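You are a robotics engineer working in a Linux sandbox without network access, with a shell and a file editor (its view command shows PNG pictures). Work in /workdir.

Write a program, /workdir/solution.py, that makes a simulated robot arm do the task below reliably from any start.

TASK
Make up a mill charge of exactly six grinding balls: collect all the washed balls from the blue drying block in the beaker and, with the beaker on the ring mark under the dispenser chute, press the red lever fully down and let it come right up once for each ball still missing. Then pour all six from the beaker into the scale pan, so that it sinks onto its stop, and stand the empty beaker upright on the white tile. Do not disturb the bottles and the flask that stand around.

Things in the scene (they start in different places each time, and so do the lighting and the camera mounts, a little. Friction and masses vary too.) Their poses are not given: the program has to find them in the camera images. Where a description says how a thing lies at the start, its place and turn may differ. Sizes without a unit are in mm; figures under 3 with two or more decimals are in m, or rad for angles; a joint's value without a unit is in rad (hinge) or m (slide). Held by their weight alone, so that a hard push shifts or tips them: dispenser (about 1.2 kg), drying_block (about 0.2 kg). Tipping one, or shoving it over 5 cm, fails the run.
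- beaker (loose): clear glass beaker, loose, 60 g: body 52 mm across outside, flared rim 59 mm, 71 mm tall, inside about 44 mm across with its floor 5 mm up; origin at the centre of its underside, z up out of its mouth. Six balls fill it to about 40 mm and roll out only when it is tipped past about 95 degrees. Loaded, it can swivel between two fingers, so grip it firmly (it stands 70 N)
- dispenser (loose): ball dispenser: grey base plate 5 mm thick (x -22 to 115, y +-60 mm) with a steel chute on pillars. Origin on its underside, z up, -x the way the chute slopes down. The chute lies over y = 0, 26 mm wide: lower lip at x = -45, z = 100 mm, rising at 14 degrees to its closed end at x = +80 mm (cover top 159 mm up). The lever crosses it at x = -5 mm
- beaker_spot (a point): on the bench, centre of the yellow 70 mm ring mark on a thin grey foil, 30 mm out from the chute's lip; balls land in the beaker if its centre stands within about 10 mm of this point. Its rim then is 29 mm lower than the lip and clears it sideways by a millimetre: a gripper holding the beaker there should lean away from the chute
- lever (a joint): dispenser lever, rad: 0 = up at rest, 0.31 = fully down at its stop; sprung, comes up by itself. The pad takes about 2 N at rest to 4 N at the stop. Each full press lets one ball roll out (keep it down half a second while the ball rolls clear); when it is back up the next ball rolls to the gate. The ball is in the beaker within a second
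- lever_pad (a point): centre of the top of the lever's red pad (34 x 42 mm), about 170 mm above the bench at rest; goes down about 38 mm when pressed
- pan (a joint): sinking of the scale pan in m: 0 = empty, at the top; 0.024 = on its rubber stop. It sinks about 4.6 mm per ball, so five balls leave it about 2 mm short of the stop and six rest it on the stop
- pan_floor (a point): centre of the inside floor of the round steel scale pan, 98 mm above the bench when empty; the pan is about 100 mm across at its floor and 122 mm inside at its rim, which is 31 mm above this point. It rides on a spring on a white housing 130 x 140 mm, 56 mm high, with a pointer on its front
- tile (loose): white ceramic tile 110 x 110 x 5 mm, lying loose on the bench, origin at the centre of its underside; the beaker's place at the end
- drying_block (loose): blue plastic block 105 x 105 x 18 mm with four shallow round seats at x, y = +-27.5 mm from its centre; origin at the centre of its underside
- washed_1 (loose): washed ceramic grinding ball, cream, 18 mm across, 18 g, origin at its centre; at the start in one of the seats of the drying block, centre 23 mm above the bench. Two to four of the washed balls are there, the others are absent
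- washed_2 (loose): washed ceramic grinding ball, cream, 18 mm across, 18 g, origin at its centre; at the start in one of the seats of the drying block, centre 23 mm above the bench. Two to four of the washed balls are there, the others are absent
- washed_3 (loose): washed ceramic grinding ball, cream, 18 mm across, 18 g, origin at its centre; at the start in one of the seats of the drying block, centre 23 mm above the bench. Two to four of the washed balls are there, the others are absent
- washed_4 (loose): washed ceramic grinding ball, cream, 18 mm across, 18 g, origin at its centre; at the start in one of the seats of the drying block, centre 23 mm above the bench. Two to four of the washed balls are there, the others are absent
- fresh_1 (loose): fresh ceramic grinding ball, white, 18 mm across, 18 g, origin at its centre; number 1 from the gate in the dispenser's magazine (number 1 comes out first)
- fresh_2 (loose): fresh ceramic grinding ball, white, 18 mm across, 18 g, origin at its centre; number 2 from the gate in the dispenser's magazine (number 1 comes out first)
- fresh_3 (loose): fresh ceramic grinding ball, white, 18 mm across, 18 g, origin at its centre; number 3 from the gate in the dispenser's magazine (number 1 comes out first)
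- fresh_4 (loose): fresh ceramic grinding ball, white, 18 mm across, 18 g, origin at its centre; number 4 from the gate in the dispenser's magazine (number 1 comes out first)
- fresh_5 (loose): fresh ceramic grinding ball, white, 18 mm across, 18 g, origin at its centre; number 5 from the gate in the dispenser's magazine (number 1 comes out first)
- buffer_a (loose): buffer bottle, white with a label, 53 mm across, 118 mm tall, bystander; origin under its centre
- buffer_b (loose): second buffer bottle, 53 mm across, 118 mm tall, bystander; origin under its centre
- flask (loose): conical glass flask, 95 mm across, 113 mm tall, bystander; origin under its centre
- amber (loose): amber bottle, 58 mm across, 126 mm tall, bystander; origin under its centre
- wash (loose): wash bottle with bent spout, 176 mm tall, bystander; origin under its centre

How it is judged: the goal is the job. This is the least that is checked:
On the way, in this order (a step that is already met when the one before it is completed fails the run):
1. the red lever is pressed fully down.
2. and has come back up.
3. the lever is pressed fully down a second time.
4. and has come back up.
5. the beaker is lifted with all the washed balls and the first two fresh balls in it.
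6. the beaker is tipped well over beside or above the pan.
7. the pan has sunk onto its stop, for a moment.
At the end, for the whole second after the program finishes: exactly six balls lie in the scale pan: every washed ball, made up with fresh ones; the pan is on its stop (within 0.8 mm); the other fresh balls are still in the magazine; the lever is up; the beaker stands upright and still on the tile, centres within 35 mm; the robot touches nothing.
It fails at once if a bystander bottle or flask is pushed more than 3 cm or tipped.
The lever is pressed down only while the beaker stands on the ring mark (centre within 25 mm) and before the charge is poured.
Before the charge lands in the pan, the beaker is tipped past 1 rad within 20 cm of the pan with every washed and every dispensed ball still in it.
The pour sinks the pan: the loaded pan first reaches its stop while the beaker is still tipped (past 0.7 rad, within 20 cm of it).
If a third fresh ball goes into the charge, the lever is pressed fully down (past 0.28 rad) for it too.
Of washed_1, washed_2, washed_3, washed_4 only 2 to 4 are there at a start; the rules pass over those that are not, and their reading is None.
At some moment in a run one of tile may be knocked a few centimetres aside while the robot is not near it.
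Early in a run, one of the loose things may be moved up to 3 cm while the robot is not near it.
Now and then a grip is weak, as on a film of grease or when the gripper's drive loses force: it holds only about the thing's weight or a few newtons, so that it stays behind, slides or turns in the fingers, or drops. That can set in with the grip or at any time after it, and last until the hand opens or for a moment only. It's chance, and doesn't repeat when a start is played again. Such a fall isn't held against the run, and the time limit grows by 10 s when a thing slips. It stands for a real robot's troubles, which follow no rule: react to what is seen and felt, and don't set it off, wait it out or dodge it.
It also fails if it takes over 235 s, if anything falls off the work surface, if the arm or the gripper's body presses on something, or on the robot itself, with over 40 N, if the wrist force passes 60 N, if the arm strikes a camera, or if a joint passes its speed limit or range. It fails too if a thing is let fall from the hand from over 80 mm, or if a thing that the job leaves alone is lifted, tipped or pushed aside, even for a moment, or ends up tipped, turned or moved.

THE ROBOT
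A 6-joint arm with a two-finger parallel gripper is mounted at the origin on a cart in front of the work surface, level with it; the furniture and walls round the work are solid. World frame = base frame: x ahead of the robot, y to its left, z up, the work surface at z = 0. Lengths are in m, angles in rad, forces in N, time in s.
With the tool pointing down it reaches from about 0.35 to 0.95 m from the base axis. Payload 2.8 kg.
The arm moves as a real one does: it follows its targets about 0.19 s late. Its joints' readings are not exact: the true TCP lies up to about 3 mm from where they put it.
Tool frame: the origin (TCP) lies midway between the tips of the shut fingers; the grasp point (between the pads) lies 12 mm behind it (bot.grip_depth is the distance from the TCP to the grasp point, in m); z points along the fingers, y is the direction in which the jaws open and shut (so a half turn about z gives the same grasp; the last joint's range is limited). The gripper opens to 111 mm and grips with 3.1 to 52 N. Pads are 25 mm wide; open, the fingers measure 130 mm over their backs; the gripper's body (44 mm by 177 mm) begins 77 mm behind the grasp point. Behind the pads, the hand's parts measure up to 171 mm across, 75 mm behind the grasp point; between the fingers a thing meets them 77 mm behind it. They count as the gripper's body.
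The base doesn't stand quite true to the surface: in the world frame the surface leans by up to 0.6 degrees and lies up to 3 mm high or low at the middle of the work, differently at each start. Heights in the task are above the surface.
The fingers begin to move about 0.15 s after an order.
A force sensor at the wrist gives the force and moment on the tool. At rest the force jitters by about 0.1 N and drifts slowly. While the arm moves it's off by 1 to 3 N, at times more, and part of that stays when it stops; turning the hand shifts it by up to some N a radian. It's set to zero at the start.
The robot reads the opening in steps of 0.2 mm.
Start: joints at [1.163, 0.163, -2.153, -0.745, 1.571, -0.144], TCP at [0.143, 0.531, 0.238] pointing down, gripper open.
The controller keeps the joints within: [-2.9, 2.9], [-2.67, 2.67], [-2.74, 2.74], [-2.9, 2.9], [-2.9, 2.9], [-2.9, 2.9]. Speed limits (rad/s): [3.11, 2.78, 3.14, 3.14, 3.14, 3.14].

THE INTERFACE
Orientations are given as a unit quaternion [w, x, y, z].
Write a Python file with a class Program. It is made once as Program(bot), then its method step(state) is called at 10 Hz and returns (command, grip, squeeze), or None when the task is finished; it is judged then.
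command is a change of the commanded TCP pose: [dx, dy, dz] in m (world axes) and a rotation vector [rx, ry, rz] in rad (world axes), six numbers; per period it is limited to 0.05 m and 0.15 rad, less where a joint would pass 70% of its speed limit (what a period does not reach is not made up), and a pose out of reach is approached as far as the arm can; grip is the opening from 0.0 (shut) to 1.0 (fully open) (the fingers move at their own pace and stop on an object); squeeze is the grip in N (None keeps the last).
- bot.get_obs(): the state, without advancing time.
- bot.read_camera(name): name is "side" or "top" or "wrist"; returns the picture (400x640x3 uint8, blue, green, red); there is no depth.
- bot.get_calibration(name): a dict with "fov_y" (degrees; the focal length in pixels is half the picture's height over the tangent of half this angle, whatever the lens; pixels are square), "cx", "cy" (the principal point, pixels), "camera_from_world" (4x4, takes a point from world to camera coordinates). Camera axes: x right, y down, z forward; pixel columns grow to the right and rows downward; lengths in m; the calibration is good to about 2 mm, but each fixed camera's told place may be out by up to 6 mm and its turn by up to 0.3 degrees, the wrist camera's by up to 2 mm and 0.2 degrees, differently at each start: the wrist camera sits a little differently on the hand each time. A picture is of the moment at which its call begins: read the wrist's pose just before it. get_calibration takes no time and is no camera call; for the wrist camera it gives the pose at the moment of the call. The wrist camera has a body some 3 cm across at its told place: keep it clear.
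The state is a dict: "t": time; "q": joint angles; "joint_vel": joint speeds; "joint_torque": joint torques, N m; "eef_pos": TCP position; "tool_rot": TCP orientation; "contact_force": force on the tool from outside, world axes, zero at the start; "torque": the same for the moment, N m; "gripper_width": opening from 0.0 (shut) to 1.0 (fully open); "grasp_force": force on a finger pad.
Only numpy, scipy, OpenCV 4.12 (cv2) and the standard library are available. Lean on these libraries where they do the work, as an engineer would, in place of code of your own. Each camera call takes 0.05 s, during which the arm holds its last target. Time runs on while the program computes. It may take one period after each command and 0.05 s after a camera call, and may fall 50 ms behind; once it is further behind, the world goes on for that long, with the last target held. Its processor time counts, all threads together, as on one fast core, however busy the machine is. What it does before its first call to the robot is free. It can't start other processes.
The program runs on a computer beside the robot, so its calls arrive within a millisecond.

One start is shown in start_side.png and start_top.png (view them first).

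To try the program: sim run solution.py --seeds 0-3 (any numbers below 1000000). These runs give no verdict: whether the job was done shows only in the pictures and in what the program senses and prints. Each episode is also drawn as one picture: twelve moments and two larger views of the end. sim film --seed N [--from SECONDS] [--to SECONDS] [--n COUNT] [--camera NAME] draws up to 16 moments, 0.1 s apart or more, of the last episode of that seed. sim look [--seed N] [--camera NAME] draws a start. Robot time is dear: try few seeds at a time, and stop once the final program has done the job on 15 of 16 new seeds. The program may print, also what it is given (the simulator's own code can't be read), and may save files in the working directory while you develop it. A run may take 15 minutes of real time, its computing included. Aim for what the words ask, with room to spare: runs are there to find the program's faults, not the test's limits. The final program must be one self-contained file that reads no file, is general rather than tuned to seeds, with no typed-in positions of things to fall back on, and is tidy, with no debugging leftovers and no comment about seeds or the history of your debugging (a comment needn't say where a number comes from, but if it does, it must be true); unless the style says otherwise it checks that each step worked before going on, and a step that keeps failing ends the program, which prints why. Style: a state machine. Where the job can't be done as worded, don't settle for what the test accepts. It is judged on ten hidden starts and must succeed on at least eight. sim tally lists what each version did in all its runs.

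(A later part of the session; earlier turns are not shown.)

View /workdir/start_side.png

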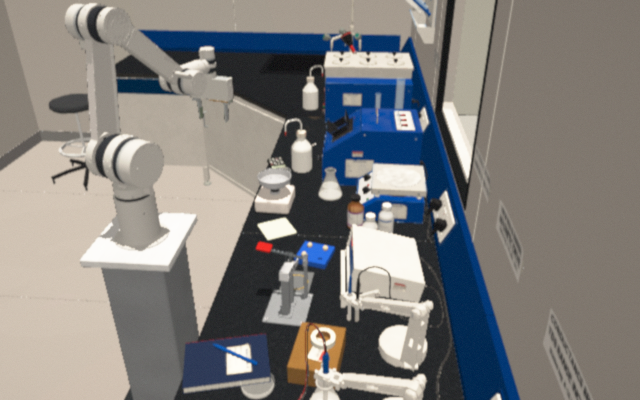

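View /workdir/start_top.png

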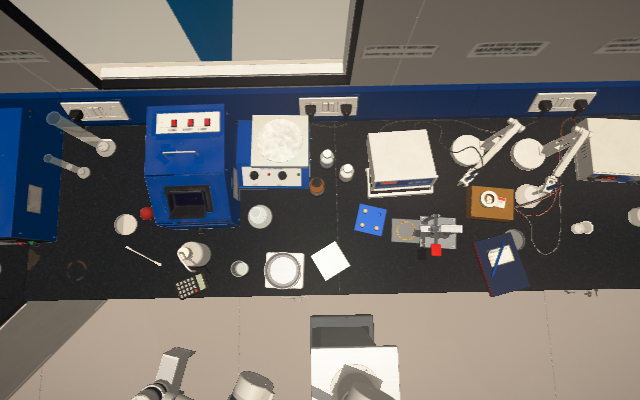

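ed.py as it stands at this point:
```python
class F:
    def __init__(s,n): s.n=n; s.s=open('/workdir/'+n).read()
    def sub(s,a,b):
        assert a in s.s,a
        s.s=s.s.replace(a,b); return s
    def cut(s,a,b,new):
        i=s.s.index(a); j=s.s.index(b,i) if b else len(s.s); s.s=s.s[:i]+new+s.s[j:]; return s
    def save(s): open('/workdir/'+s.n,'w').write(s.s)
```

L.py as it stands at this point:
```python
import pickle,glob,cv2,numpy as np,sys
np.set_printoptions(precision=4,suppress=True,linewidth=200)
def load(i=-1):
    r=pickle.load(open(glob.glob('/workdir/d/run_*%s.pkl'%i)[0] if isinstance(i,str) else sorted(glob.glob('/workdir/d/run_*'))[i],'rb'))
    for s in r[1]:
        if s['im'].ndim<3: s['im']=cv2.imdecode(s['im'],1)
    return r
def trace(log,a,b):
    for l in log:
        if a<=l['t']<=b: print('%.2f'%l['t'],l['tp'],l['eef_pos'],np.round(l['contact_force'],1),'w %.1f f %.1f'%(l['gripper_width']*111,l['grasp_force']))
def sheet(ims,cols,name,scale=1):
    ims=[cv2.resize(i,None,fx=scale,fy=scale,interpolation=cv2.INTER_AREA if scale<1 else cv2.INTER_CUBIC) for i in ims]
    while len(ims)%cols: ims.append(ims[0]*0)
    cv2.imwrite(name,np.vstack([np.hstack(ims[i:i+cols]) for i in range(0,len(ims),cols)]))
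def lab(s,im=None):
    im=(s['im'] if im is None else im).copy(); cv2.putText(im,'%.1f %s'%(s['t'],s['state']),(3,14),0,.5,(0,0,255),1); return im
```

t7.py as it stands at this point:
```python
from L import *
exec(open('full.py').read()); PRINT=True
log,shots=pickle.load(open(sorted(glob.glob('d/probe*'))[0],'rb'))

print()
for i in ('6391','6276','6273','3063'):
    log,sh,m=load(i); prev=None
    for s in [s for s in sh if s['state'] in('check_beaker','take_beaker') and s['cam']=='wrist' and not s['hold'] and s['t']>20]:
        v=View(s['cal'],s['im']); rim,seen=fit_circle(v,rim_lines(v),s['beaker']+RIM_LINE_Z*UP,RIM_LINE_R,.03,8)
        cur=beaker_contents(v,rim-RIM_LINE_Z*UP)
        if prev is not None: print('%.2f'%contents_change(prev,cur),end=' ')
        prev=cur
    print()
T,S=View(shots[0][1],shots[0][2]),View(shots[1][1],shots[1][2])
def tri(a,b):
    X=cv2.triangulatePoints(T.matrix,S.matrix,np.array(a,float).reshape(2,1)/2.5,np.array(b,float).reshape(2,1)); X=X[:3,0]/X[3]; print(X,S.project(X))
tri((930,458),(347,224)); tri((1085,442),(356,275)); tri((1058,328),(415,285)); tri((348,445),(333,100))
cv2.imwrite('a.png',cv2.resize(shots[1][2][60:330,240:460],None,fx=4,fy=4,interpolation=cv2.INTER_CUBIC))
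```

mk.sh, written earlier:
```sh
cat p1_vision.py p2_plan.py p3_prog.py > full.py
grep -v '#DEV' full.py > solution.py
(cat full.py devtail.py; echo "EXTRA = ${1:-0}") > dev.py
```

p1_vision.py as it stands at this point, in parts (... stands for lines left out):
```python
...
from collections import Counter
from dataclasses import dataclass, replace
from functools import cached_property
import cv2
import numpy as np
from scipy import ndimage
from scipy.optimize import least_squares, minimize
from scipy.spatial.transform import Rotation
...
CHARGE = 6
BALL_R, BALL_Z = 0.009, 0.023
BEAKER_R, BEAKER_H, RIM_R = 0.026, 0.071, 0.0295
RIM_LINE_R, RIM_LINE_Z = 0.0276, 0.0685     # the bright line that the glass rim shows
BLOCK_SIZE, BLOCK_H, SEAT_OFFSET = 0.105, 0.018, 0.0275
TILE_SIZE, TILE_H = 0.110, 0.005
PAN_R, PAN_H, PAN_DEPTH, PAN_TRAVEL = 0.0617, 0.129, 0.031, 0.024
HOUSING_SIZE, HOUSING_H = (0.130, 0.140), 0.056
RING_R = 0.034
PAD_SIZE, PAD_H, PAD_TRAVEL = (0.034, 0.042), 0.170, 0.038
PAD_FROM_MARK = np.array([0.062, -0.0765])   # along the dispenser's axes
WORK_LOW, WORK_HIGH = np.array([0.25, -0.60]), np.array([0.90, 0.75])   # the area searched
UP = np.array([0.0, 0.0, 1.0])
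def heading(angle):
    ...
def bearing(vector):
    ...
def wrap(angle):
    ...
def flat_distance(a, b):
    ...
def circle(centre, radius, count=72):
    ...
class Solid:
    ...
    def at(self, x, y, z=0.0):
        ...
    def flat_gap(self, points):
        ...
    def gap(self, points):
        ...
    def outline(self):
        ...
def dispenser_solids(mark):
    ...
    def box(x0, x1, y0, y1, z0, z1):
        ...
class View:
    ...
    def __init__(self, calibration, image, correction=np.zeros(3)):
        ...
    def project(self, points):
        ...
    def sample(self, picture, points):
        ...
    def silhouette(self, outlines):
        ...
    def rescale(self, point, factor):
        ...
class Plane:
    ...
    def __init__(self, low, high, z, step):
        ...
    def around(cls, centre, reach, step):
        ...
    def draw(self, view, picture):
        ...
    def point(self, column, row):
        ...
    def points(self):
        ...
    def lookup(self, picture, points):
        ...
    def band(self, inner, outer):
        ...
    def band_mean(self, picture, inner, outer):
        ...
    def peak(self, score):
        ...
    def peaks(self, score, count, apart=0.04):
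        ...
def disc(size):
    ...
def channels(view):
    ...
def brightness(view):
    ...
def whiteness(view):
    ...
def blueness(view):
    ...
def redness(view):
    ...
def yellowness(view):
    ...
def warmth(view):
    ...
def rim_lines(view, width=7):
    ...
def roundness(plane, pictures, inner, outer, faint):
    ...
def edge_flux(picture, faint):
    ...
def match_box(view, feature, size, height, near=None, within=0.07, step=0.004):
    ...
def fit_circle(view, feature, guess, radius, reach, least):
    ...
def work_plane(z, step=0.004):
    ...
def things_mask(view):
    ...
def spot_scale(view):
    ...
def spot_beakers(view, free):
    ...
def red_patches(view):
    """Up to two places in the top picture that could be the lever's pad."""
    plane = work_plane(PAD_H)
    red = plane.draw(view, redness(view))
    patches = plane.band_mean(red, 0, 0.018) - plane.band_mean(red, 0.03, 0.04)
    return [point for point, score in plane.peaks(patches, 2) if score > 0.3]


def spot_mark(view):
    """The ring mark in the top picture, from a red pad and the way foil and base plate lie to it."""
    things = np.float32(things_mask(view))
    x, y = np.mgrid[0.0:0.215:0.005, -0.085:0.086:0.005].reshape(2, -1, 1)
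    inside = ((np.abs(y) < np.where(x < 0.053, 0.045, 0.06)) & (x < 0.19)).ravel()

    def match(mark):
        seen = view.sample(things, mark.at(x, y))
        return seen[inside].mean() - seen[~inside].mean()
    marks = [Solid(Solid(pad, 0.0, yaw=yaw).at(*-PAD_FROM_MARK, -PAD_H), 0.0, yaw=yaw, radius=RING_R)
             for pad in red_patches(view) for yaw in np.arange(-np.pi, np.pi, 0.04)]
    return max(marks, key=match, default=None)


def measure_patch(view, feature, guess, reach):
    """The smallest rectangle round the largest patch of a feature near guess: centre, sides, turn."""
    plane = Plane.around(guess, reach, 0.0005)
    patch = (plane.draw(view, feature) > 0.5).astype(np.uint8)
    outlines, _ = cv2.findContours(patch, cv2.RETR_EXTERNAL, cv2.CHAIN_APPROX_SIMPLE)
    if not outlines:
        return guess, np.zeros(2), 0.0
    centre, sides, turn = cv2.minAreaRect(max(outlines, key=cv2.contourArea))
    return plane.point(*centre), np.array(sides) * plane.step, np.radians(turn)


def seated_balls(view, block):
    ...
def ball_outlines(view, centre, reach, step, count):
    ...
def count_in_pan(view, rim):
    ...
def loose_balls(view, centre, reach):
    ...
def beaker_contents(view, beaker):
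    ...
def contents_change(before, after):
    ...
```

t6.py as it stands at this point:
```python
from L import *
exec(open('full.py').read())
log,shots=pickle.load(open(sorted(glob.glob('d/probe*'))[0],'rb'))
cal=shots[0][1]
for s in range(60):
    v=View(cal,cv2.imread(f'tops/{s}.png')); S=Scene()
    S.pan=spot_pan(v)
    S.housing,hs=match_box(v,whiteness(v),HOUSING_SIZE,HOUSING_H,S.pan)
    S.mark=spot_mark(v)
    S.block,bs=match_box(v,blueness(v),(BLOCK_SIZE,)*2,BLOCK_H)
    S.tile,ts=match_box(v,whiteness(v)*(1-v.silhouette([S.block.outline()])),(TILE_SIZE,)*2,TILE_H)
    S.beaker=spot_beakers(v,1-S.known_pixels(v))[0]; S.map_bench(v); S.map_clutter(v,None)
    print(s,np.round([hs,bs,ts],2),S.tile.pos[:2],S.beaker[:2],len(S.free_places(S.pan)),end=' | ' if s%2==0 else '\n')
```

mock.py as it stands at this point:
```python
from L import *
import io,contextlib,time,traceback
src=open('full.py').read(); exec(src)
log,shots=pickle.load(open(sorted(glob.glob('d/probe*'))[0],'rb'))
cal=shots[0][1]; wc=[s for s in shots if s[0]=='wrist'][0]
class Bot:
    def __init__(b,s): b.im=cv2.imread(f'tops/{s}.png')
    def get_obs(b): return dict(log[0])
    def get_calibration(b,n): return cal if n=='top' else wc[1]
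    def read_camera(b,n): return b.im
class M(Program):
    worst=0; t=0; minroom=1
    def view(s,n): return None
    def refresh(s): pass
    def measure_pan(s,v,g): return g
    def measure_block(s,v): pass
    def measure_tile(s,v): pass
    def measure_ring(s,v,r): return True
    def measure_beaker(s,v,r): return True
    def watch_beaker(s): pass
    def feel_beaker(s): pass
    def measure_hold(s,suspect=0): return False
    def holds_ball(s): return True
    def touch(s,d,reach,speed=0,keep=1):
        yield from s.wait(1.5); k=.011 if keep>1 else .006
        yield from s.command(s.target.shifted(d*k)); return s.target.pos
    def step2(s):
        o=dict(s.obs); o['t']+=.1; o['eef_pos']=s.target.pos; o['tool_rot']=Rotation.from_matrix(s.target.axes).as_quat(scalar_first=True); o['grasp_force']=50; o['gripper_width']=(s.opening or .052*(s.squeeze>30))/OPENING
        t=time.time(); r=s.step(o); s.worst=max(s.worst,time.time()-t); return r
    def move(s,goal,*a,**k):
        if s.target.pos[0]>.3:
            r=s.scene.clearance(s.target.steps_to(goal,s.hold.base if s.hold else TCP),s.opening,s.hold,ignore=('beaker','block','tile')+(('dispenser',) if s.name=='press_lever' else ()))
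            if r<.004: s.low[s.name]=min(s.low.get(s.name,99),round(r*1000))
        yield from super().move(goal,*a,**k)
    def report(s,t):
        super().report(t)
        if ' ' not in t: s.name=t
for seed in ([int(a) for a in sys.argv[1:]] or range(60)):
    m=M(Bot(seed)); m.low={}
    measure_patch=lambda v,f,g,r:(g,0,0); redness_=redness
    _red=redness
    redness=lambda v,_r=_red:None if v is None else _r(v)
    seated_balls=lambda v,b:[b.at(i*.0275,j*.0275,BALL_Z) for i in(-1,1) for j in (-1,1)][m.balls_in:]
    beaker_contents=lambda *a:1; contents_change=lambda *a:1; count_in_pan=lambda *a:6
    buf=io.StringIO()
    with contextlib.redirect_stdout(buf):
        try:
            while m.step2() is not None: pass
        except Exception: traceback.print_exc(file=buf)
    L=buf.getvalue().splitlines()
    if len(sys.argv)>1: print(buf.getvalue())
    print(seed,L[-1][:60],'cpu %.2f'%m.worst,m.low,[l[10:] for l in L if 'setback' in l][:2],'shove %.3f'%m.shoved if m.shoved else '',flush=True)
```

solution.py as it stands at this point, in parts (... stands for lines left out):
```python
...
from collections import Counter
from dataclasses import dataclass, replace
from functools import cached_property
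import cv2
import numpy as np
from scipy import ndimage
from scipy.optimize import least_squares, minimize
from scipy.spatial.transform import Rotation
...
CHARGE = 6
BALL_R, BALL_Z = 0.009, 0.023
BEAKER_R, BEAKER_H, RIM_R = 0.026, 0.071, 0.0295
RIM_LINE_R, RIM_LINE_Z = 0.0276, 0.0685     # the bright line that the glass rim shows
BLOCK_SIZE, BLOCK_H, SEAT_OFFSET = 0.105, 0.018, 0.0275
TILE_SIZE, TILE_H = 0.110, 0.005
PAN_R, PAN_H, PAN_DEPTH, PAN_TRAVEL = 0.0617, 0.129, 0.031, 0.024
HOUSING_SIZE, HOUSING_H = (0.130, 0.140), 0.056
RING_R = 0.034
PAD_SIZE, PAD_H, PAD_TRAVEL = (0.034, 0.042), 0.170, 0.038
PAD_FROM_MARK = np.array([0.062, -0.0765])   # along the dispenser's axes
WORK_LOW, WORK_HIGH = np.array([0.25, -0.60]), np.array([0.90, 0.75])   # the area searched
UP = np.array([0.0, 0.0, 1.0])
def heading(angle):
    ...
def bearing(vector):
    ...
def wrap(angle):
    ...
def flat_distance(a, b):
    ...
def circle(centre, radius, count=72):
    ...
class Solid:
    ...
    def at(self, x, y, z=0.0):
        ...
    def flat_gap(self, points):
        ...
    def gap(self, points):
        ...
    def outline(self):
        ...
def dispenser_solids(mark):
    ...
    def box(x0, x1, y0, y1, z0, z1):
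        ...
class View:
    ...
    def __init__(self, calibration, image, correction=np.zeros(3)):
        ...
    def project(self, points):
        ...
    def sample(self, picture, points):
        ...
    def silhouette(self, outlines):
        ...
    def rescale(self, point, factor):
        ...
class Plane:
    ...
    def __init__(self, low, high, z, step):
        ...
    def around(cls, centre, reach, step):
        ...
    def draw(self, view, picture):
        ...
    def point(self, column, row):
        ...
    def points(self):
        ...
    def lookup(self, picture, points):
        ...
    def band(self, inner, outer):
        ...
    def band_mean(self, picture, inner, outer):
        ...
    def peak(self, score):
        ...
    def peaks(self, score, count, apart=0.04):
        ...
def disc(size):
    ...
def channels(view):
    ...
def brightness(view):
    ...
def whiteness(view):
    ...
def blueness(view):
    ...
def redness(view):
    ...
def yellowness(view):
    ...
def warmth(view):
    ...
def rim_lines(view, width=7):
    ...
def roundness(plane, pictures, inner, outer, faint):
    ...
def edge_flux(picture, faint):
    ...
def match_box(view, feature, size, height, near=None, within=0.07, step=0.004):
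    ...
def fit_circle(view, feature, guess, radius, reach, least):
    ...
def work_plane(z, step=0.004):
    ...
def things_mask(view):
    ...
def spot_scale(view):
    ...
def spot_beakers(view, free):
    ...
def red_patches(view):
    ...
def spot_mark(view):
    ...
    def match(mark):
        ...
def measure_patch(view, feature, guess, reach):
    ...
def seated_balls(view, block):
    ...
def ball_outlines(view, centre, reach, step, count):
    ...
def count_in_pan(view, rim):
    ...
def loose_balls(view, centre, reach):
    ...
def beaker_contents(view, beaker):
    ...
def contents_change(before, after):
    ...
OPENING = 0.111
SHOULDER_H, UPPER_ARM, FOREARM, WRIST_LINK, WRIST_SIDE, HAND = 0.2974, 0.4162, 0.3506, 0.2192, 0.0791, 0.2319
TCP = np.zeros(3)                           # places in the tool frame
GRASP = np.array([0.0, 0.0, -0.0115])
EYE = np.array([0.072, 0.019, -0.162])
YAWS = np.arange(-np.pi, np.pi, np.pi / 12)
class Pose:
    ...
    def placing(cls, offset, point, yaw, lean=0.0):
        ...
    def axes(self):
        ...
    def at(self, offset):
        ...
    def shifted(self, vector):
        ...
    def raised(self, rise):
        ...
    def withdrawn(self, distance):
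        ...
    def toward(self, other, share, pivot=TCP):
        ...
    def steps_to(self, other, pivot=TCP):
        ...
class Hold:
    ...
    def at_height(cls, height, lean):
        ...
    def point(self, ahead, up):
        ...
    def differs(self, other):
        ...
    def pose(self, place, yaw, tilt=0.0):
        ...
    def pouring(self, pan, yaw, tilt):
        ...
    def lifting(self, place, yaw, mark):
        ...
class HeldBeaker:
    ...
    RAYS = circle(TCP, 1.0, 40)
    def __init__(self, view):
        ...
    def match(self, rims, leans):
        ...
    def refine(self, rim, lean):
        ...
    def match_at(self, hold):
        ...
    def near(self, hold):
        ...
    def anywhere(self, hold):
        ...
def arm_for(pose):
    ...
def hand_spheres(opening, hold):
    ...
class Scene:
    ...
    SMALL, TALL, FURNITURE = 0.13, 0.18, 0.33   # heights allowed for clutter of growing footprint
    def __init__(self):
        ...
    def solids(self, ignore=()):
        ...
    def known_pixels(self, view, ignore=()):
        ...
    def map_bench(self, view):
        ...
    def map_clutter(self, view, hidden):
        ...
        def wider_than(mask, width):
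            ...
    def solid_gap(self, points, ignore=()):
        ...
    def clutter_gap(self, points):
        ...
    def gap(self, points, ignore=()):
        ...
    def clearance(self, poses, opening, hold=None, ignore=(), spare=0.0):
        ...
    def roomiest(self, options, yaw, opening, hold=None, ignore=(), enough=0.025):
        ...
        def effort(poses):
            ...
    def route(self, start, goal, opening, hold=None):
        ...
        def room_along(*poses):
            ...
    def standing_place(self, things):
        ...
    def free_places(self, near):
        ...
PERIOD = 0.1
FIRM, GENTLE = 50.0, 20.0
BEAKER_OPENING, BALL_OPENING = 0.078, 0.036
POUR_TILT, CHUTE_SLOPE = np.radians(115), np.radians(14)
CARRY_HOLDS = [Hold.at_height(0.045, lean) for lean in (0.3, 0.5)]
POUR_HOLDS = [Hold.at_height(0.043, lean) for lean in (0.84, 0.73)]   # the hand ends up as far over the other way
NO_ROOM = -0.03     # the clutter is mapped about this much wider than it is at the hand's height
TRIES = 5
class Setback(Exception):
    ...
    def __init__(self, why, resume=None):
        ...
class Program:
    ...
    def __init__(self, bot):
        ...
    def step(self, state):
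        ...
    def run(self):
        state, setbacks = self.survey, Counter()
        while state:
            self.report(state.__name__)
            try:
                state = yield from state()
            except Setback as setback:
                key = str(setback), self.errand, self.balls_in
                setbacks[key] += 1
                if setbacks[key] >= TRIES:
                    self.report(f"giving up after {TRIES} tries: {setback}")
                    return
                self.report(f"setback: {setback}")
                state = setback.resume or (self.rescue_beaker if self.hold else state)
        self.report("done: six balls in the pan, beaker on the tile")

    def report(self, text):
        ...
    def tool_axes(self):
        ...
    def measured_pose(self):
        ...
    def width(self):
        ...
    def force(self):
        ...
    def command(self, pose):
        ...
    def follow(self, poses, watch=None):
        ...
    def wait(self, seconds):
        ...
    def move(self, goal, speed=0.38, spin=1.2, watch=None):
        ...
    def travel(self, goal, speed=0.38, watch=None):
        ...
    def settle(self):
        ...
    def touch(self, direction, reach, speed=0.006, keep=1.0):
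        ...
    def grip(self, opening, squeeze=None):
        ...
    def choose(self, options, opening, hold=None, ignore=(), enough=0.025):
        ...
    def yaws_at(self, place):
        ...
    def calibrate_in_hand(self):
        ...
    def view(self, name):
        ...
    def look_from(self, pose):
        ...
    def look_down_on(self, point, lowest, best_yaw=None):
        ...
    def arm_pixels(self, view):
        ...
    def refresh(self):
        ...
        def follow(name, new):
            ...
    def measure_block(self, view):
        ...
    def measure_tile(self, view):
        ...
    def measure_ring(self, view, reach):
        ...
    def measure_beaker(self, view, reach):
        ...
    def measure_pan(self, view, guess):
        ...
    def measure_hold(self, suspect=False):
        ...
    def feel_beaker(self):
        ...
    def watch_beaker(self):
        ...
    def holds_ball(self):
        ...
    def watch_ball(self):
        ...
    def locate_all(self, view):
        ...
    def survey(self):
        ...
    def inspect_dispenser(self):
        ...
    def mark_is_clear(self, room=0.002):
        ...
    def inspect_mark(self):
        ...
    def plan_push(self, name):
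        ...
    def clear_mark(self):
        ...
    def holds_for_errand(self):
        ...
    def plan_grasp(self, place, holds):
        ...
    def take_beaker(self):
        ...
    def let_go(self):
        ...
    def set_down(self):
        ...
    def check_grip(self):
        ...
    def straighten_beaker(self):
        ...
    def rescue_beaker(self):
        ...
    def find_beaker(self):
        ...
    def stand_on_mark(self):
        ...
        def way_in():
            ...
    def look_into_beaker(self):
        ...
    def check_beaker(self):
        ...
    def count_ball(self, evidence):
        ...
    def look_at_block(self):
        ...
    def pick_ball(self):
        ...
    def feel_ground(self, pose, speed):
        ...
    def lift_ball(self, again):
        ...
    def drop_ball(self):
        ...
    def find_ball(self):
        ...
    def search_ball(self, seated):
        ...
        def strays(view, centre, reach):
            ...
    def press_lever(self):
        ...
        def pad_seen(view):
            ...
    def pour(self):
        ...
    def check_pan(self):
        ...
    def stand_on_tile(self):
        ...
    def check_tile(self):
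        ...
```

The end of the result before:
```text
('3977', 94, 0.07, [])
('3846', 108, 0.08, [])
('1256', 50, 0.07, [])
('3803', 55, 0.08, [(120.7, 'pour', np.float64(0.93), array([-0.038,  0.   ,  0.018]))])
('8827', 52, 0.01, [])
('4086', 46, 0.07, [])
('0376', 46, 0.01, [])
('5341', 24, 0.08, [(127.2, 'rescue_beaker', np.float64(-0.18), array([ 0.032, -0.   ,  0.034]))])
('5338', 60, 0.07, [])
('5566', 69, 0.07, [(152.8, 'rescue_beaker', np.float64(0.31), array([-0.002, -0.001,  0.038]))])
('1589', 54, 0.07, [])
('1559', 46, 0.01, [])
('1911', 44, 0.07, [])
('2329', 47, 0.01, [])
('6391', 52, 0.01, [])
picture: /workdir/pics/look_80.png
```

```bash
cd /workdir && cp pics/look_80.png tops/102.png && python -c "
import cv2; print(cv2.imread('tops/102.png').shape, cv2.imread('tops/1.png').shape)"; for s in $(seq 60 101) $(seq 103 139); do f=$(sim look --seed $s --camera top | sed 's/picture: //'); mv $f tops/$s.png; done; ls tops | wc -l
```

```text
(400, 640, 3) (400, 640, 3)
140
```

```bash
cd /workdir && cp full.py old_full.py && python - <<'E'
from ed import F
F('p1_vision.py').cut('def spot_mark(view)','def measure_patch','''def spot_mark(view, other_things):
    """The ring mark in the top picture, from a red pad and the way ring, foil and base plate lie to it."""
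    things, yellow = np.float32(things_mask(view) & ~other_things), cv2.dilate(yellowness(view), disc(5))
    x, y = np.mgrid[0.0:0.215:0.005, -0.085:0.086:0.005].reshape(2, -1, 1)
    inside = ((np.abs(y) < np.where(x < 0.053, 0.045, 0.06)) & (x < 0.19)).ravel()

    def match(mark):
        seen = view.sample(things, mark.at(x, y))
        ring = view.sample(yellow, circle(mark.pos, RING_R, 24)).clip(0, 20) / 20
        return seen[inside].mean() - seen[~inside].mean() + ring.mean() / 2
    marks = [Solid(Solid(pad, 0.0, yaw=yaw).at(*-PAD_FROM_MARK, -PAD_H), 0.0, yaw=yaw, radius=RING_R)
             for pad in red_patches(view) for yaw in np.arange(-np.pi, np.pi, 0.04)]
    return max(marks, key=match, default=None)


''').save()
F('p3_prog.py').sub('spot_mark(view)','spot_mark(view, view.silhouette([scene.block.outline(), scene.tile.outline()]))').save()
E
sh mk.sh; cat > t6.py <<'E'
from L import *
import full,old_full
from multiprocessing import Pool
log,shots=pickle.load(open(sorted(glob.glob('d/probe*'))[0],'rb')); cal=shots[0][1]
def job(s):
    im=cv2.imread(f'tops/{s}.png'); r=[]
    for m in (old_full,full):
        p=m.Program.__new__(m.Program); v=m.View(cal,im)
        try: p.locate_all(v)
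        except Exception as e: return s,str(e),im
        r.append(p.scene.mark)
    sc=p.scene
    for so in sc.solids(): cv2.polylines(im,[cv2.convexHull(v.project(so.outline()).round().astype(np.int32))],1,(0,255,0),1)
    cv2.polylines(im,[v.project(m.circle(sc.mark.pos,.034)).round().astype(np.int32)],1,(0,0,255),1); cv2.putText(im,str(s),(60,100),0,.8,(0,0,255),2)
    return s,(round(r[0].yaw,2),round(r[1].yaw,2)),im
if __name__=='__main__':
    R=Pool(4).map(job,range(140))
    for s,r,_ in R:
        if isinstance(r,str) or abs(r[0]-r[1])>0.1: print(s,r)
    print(sorted(float(r[1]) for s,r,_ in R if not isinstance(r,str)))
    for k in range(2): sheet([im[70:330,50:600] for s,r,im in R[60+40*k:100+40*k]],5,f't{k}.png',0.72)
E
python t6.py
```

View /workdir/t0.png

View /workdir/t1.png

```text
102 (np.float64(-0.14), np.float64(-1.74))
[-1.86, -1.86, -1.86, -1.86, -1.86, -1.86, -1.82, -1.82, -1.82, -1.82, -1.82, -1.82, -1.82, -1.82, -1.82, -1.82, -1.78, -1.78, -1.78, -1.78, -1.78, -1.78, -1.78, -1.78, -1.78, -1.78, -1.78, -1.74, -1.74, -1.74, -1.74, -1.74, -1.74, -1.74, -1.74, -1.74, -1.74, -1.74, -1.74, -1.74, -1.74, -1.74, -1.74, -1.74, -1.74, -1.74, -1.74, -1.74, -1.74, -1.74, -1.74, -1.74, -1.7, -1.7, -1.7, -1.7, -1.7, -1.7, -1.7, -1.7, -1.7, -1.7, -1.7, -1.7, -1.7, -1.7, -1.7, -1.7, -1.7, -1.66, -1.66, -1.66, -1.66, -1.66, -1.66, -1.66, -1.66, -1.66, -1.66, -1.66, -1.66, -1.66, -1.66, -1.66, -1.62, -1.62, -1.62, -1.62, -1.62, -1.62, -1.62, -1.62, -1.62, -1.62, -1.62, -1.62, -1.62, -1.62, -1.58, -1.58, -1.58, -1.58, -1.58, -1.58, -1.58, -1.58, -1.58, -1.58, -1.58, -1.58, -1.58, -1.58, -1.54, -1.54, -1.54, -1.54, -1.54, -1.54, -1.54, -1.54, -1.54, -1.54, -1.5, -1.5, -1.5, -1.5, -1.5, -1.5, -1.5, -1.5, -1.5, -1.5, -1.5, -1.5, -1.5, -1.5, -1.5, -1.5, -1.46, -1.46]
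```

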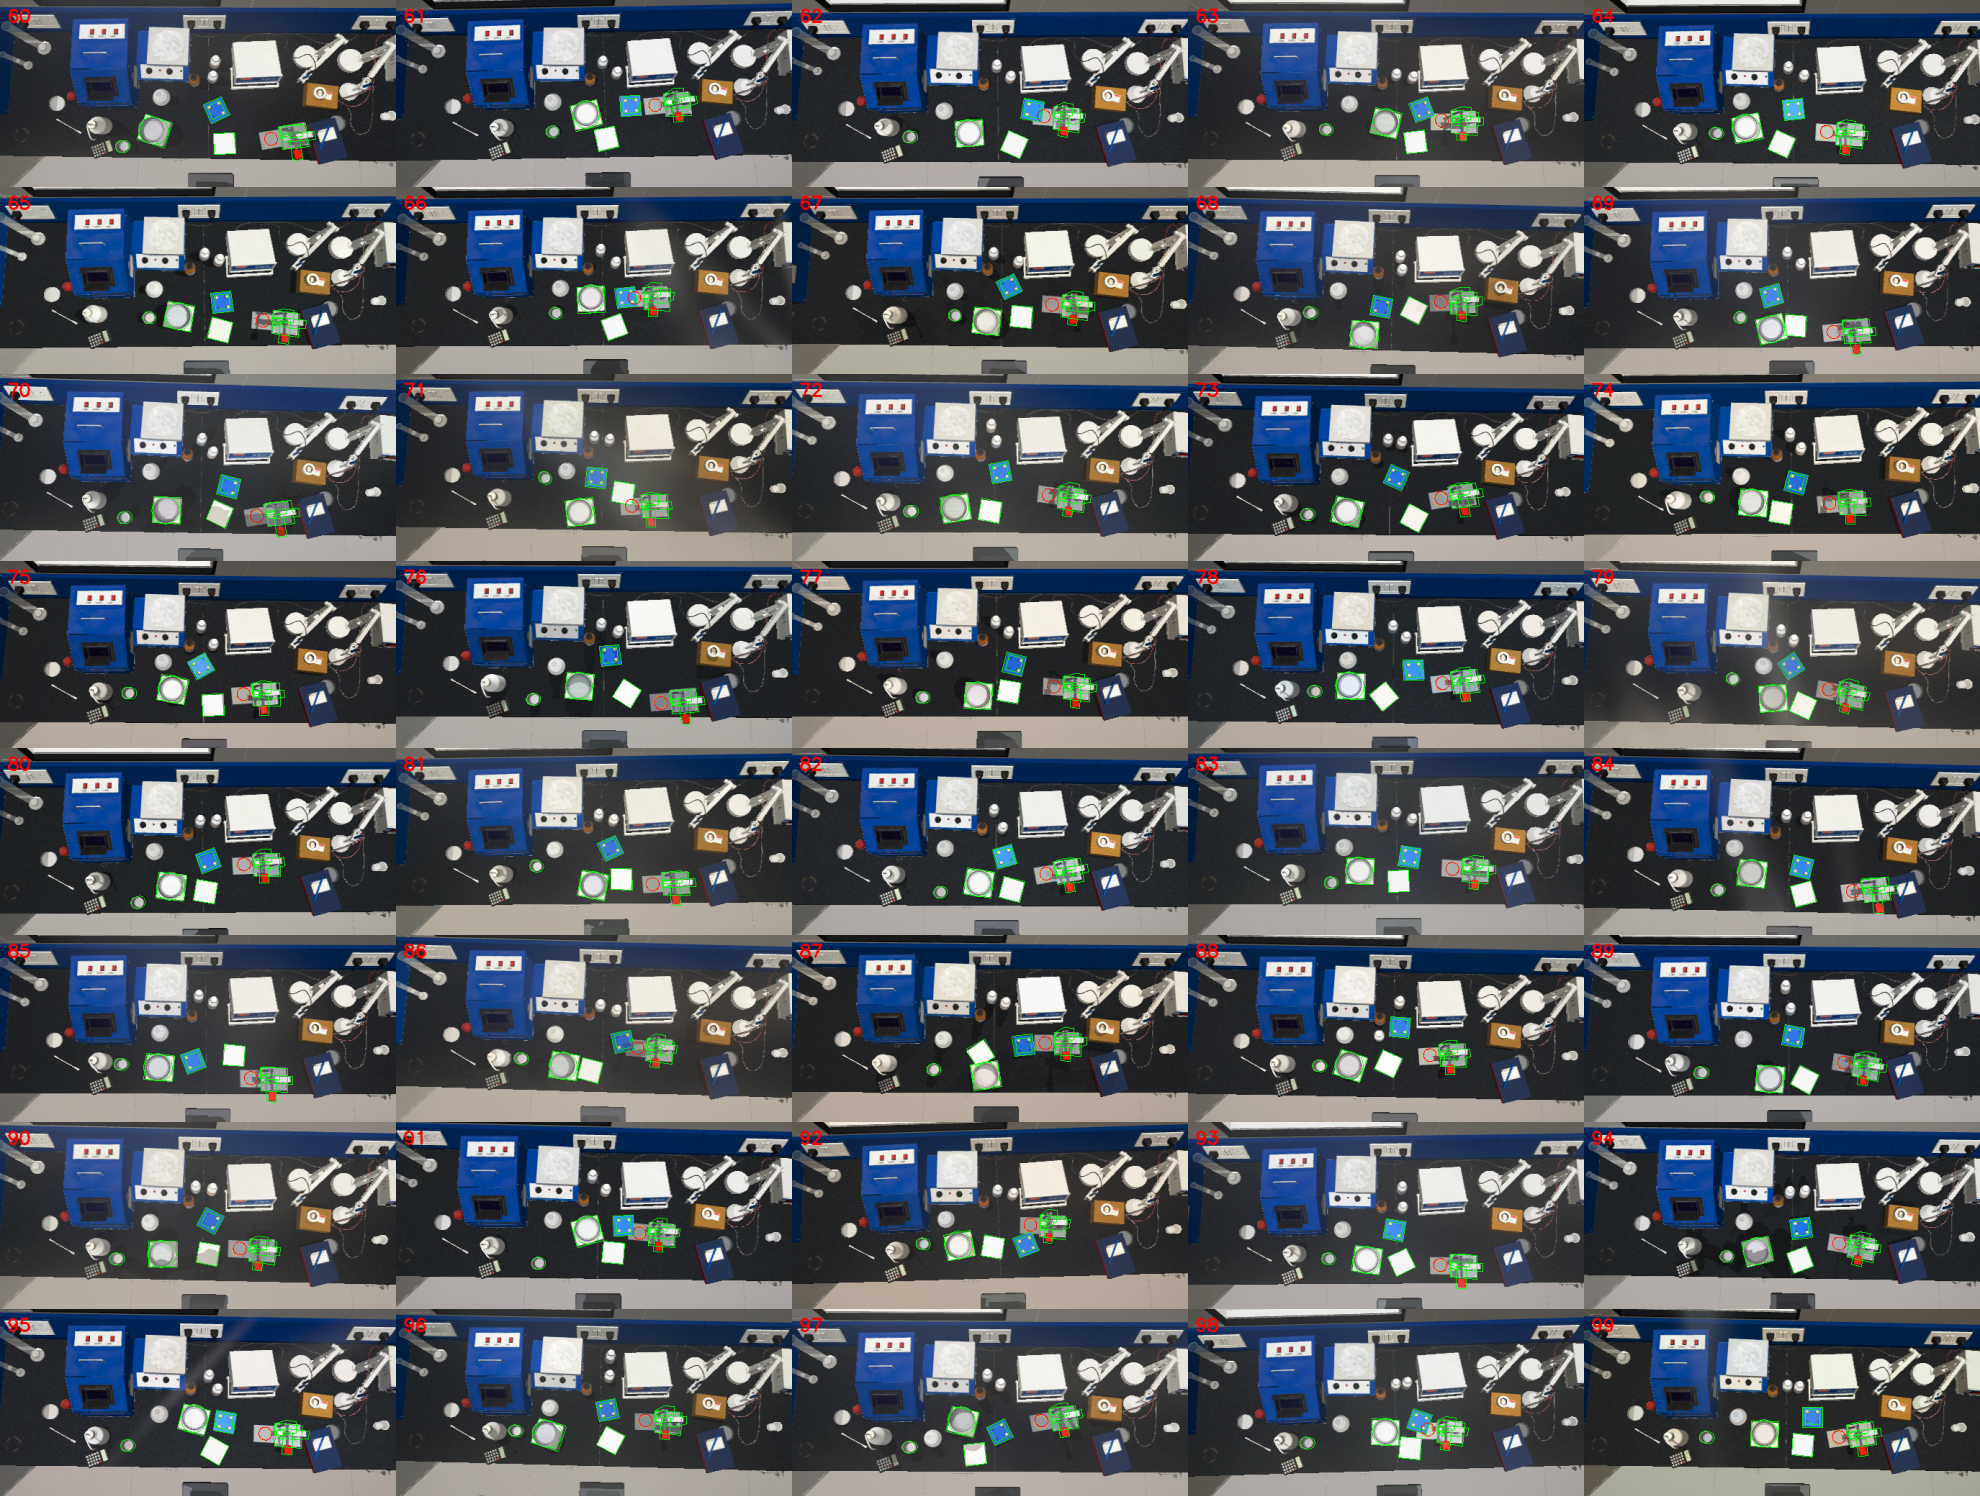

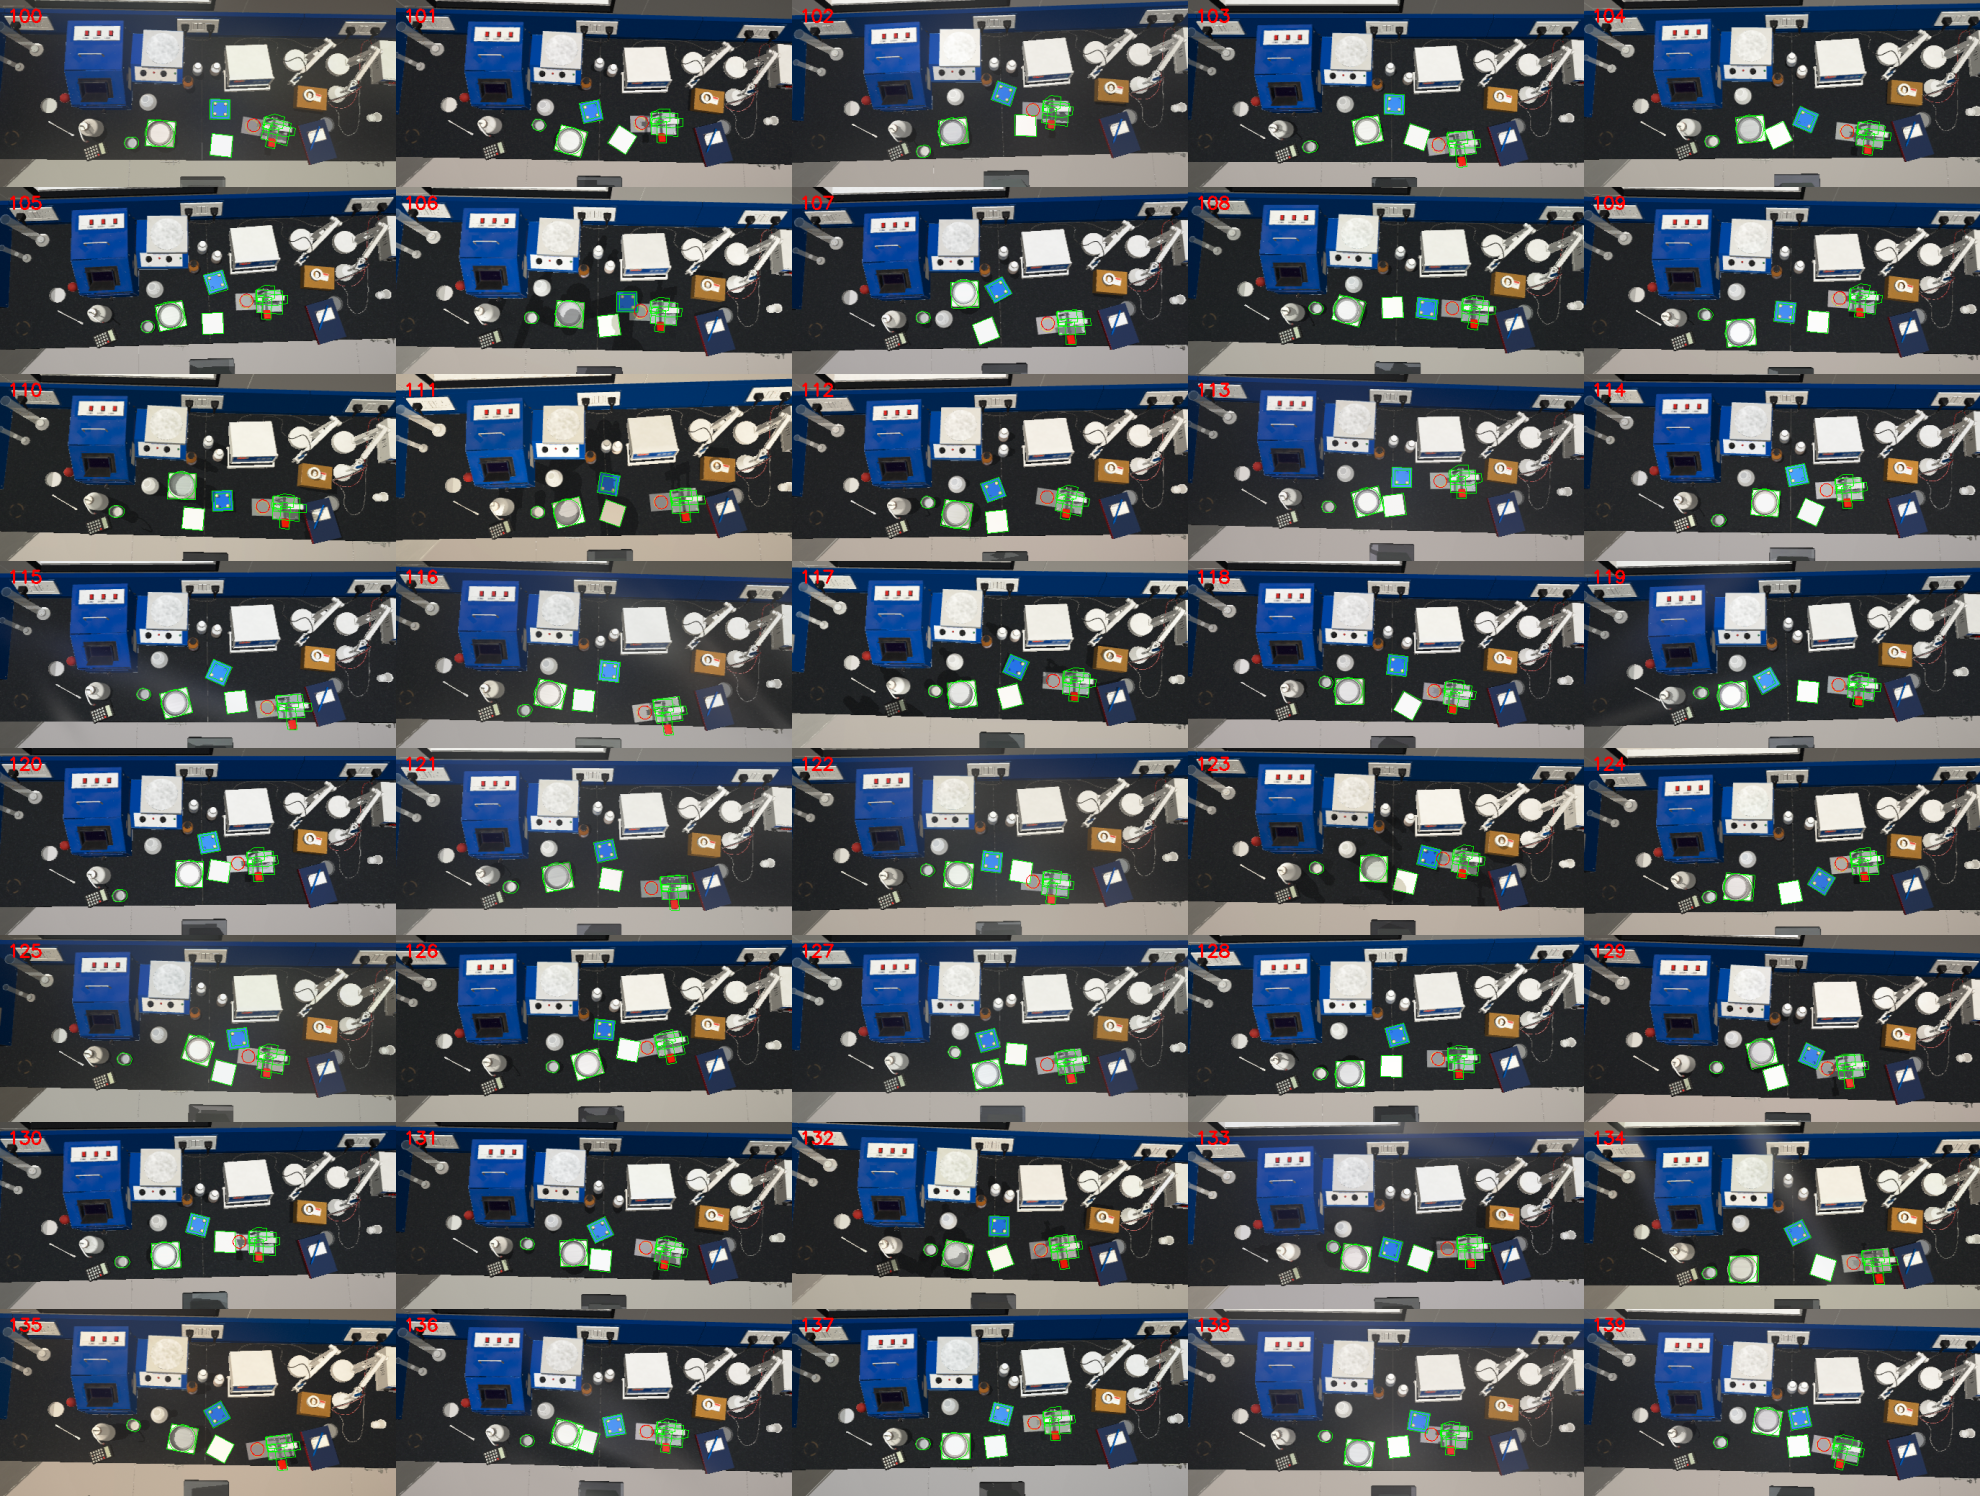

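```bash
cd /workdir && for r in "60 79" "80 99" "100 119" "120 139"; do (sed 's/if len(sys.argv)>1: print(buf.getvalue())//' mock.py > mock2.py; python mock2.py $(seq $r) > "m_${r// /_}.txt" 2>&1) & sleep 1; done; wait; cat m_60_79.txt m_80_99.txt m_100_119.txt m_120_139.txt | sed 's/done: six balls in the pan, beaker on the tile/ok/' | cut -c1-200
```

```bash
cd /workdir && cat > t7.py <<'E'
from L import *
from full import *
rows=[]; 
for i in '3977 3846 1256 3803 8827 4086 0376'.split():
    log,shots,msgs=load(i); prev=None; ims=[]; ch=[]
    for s in shots:
        if s['cam']=='wrist' and s['state']=='check_beaker':
            v=View(s['cal'],s['im']); rim,seen=fit_circle(v,rim_lines(v),s['beaker']+RIM_LINE_Z*UP,RIM_LINE_R,0.04,8)
            c=beaker_contents(v,rim-RIM_LINE_Z*UP)
            if prev is not None: ch.append(round(contents_change(prev,c),2))
            prev=c; ims.append(np.uint8(c))
    print(i,[float(c) for c in ch]); ims=(ims+[ims[0]*0]*9)[:9]; rows+=ims
sheet(rows,9,'t.png',4)
E
python t7.py
```

View /workdir/t.png

```text
60  129.7 s  ok cpu 0.69 {} [] 
61  127.5 s  ok cpu 0.81 {'drop_ball': 2, 'check_beaker': 2} [] 
62    6.9 s  giving up after 5 tries: the block cannot be pushe cpu 0.70 {} ['setback: something lies on the ring mark', 'setback: the block cannot be pushed off the ring mark'] 
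63  117.0 s  ok cpu 0.69 {} [] 
64  118.4 s  ok cpu 0.68 {} [] 
65  118.1 s  ok cpu 0.67 {} [] 
66  135.2 s  ok cpu 0.67 {} ['setback: something lies on the ring mark'] shove 0.035
67  129.8 s  ok cpu 0.68 {} [] 
68  127.5 s  ok cpu 0.67 {} [] 
69  136.2 s  ok cpu 0.67 {} [] 
70  115.2 s  ok cpu 0.68 {} [] 
71  129.1 s  ok cpu 0.67 {} ['setback: something lies on the ring mark'] 
72  129.1 s  ok cpu 0.66 {} [] 
73  121.1 s  ok cpu 0.68 {} [] 
74  117.9 s  ok cpu 0.67 {} [] 
75  119.0 s  ok cpu 0.65 {} [] 
76  135.5 s  ok cpu 0.67 {} [] 
77  120.8 s  ok cpu 0.68 {} [] 
78  123.0 s  ok cpu 0.67 {} [] 
79  133.4 s  ok cpu 0.68 {} ['setback: no room at the tile for a hand that leans so far'] 
80  120.5 s  ok cpu 0.75 {} [] 
81  129.6 s  ok cpu 0.69 {} [] 
82  119.5 s  ok cpu 0.70 {} [] 
83  115.7 s  ok cpu 0.69 {} [] 
84  121.5 s  ok cpu 0.66 {} [] 
85  129.4 s  ok cpu 0.66 {} [] 
86  140.8 s  ok cpu 0.67 {'pick_ball': -12, 'drop_ball': -4} ['setback: something lies on the ring mark'] shove 0.028
87  147.6 s  ok cpu 0.66 {} ['setback: no room at the tile for a hand that leans so far'] 
88  135.8 s  ok cpu 0.67 {} [] 
89  128.7 s  ok cpu 0.66 {} [] 
90  117.0 s  ok cpu 0.67 {} [] 
91  121.0 s  ok cpu 0.66 {} [] 
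92  144.0 s  ok cpu 0.67 {'stand_on_mark': 1, 'drop_ball': -10, 'check_beaker': -7} [] 
93  126.9 s  ok cpu 0.66 {} [] 
94  116.6 s  ok cpu 0.66 {} [] 
95  118.3 s  ok cpu 0.66 {} [] 
96  122.6 s  ok cpu 0.67 {} [] 
97  122.6 s  ok cpu 0.69 {} [] 
98  130.8 s  ok cpu 0.70 {} ['setback: something lies on the ring mark'] shove 0.023
99  116.8 s  ok cpu 0.68 {} [] 
100  115.2 s  ok cpu 0.74 {} [] 
101  115.6 s  ok cpu 0.69 {} [] 
102  122.1 s  ok cpu 0.73 {} [] 
103  124.1 s  ok cpu 0.67 {} [] 
104  120.9 s  ok cpu 0.67 {} [] 
105  117.9 s  ok cpu 0.66 {'pick_ball': 2, 'drop_ball': 2} [] 
106  127.3 s  ok cpu 0.68 {} ['setback: something lies on the ring mark'] shove 0.005
107  123.3 s  ok cpu 0.67 {} [] 
108  113.7 s  ok cpu 0.67 {} [] 
109  146.3 s  ok cpu 0.67 {'stand_on_mark': -4, 'check_beaker': -7, 'drop_ball': -7, 'take_beaker': 1} [] 
110  120.3 s  ok cpu 0.67 {} [] 
111  120.2 s  ok cpu 0.68 {} [] 
112  120.8 s  ok cpu 0.68 {} [] 
113  123.3 s  ok cpu 0.67 {} [] 
114  119.3 s  ok cpu 0.67 {} [] 
115  123.4 s  ok cpu 0.67 {} [] 
116   48.6 s  giving up after 5 tries: no room for the hand cpu 0.68 {} ['setback: no room for the hand', 'setback: no room for the hand'] 
117  118.3 s  ok cpu 0.67 {} [] 
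118  117.4 s  ok cpu 0.68 {} [] 
119  132.2 s  ok cpu 0.70 {} [] 
120  142.2 s  ok cpu 0.72 {'rescue_beaker': -12, 'take_beaker': -7} ['setback: no room at the tile for a hand that leans so far'] 
121  125.9 s  ok cpu 0.70 {} [] 
122  132.2 s  ok cpu 0.70 {} ['setback: something lies on the ring mark'] 
123  124.7 s  ok cpu 0.67 {} [] 
124  120.7 s  ok cpu 0.66 {} [] 
125  137.5 s  ok cpu 0.68 {'rescue_beaker': -6} ['setback: no room at the tile for a hand that leans so far'] 
126  118.1 s  ok cpu 0.67 {} [] 
127  119.8 s  ok cpu 0.66 {} [] 
128  117.3 s  ok cpu 0.66 {} [] 
129  111.4 s  ok cpu 0.67 {} [] 
130  132.8 s  ok cpu 0.67 {} ['setback: something lies on the ring mark'] 
131  124.8 s  ok cpu 0.67 {} [] 
132  115.3 s  ok cpu 0.66 {} [] 
133  123.5 s  ok cpu 0.66 {} [] 
134  127.3 s  ok cpu 0.65 {} [] 
135  118.7 s  ok cpu 0.68 {} [] 
136  118.2 s  ok cpu 0.68 {} [] 
137  118.8 s  ok cpu 0.67 {} [] 
138  118.6 s  ok cpu 0.68 {} [] 
139  118.1 s  ok cpu 0.70 {'pick_ball': 4, 'drop_ball': 4} []
```

```text
3977 [1.22, 2.65, 1.62, 1.31, 1.37, 1.09]
3846 [1.24, 2.67, 1.09, 2.11, 1.72, 2.24]
1256 [1.24, 2.62, 1.66, 1.58, 1.11, 1.7]
3803 [1.19, 2.49, 3.58, 3.68, 1.45, 1.45]
8827 [1.0, 2.26, 1.39, 1.03, 0.13, 0.0, 0.7]
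4086 [1.22, 2.64, 3.0, 3.33, 1.78, 1.99]
0376 [1.12, 2.54, 1.39, 1.08, 3.32, 1.08]
```

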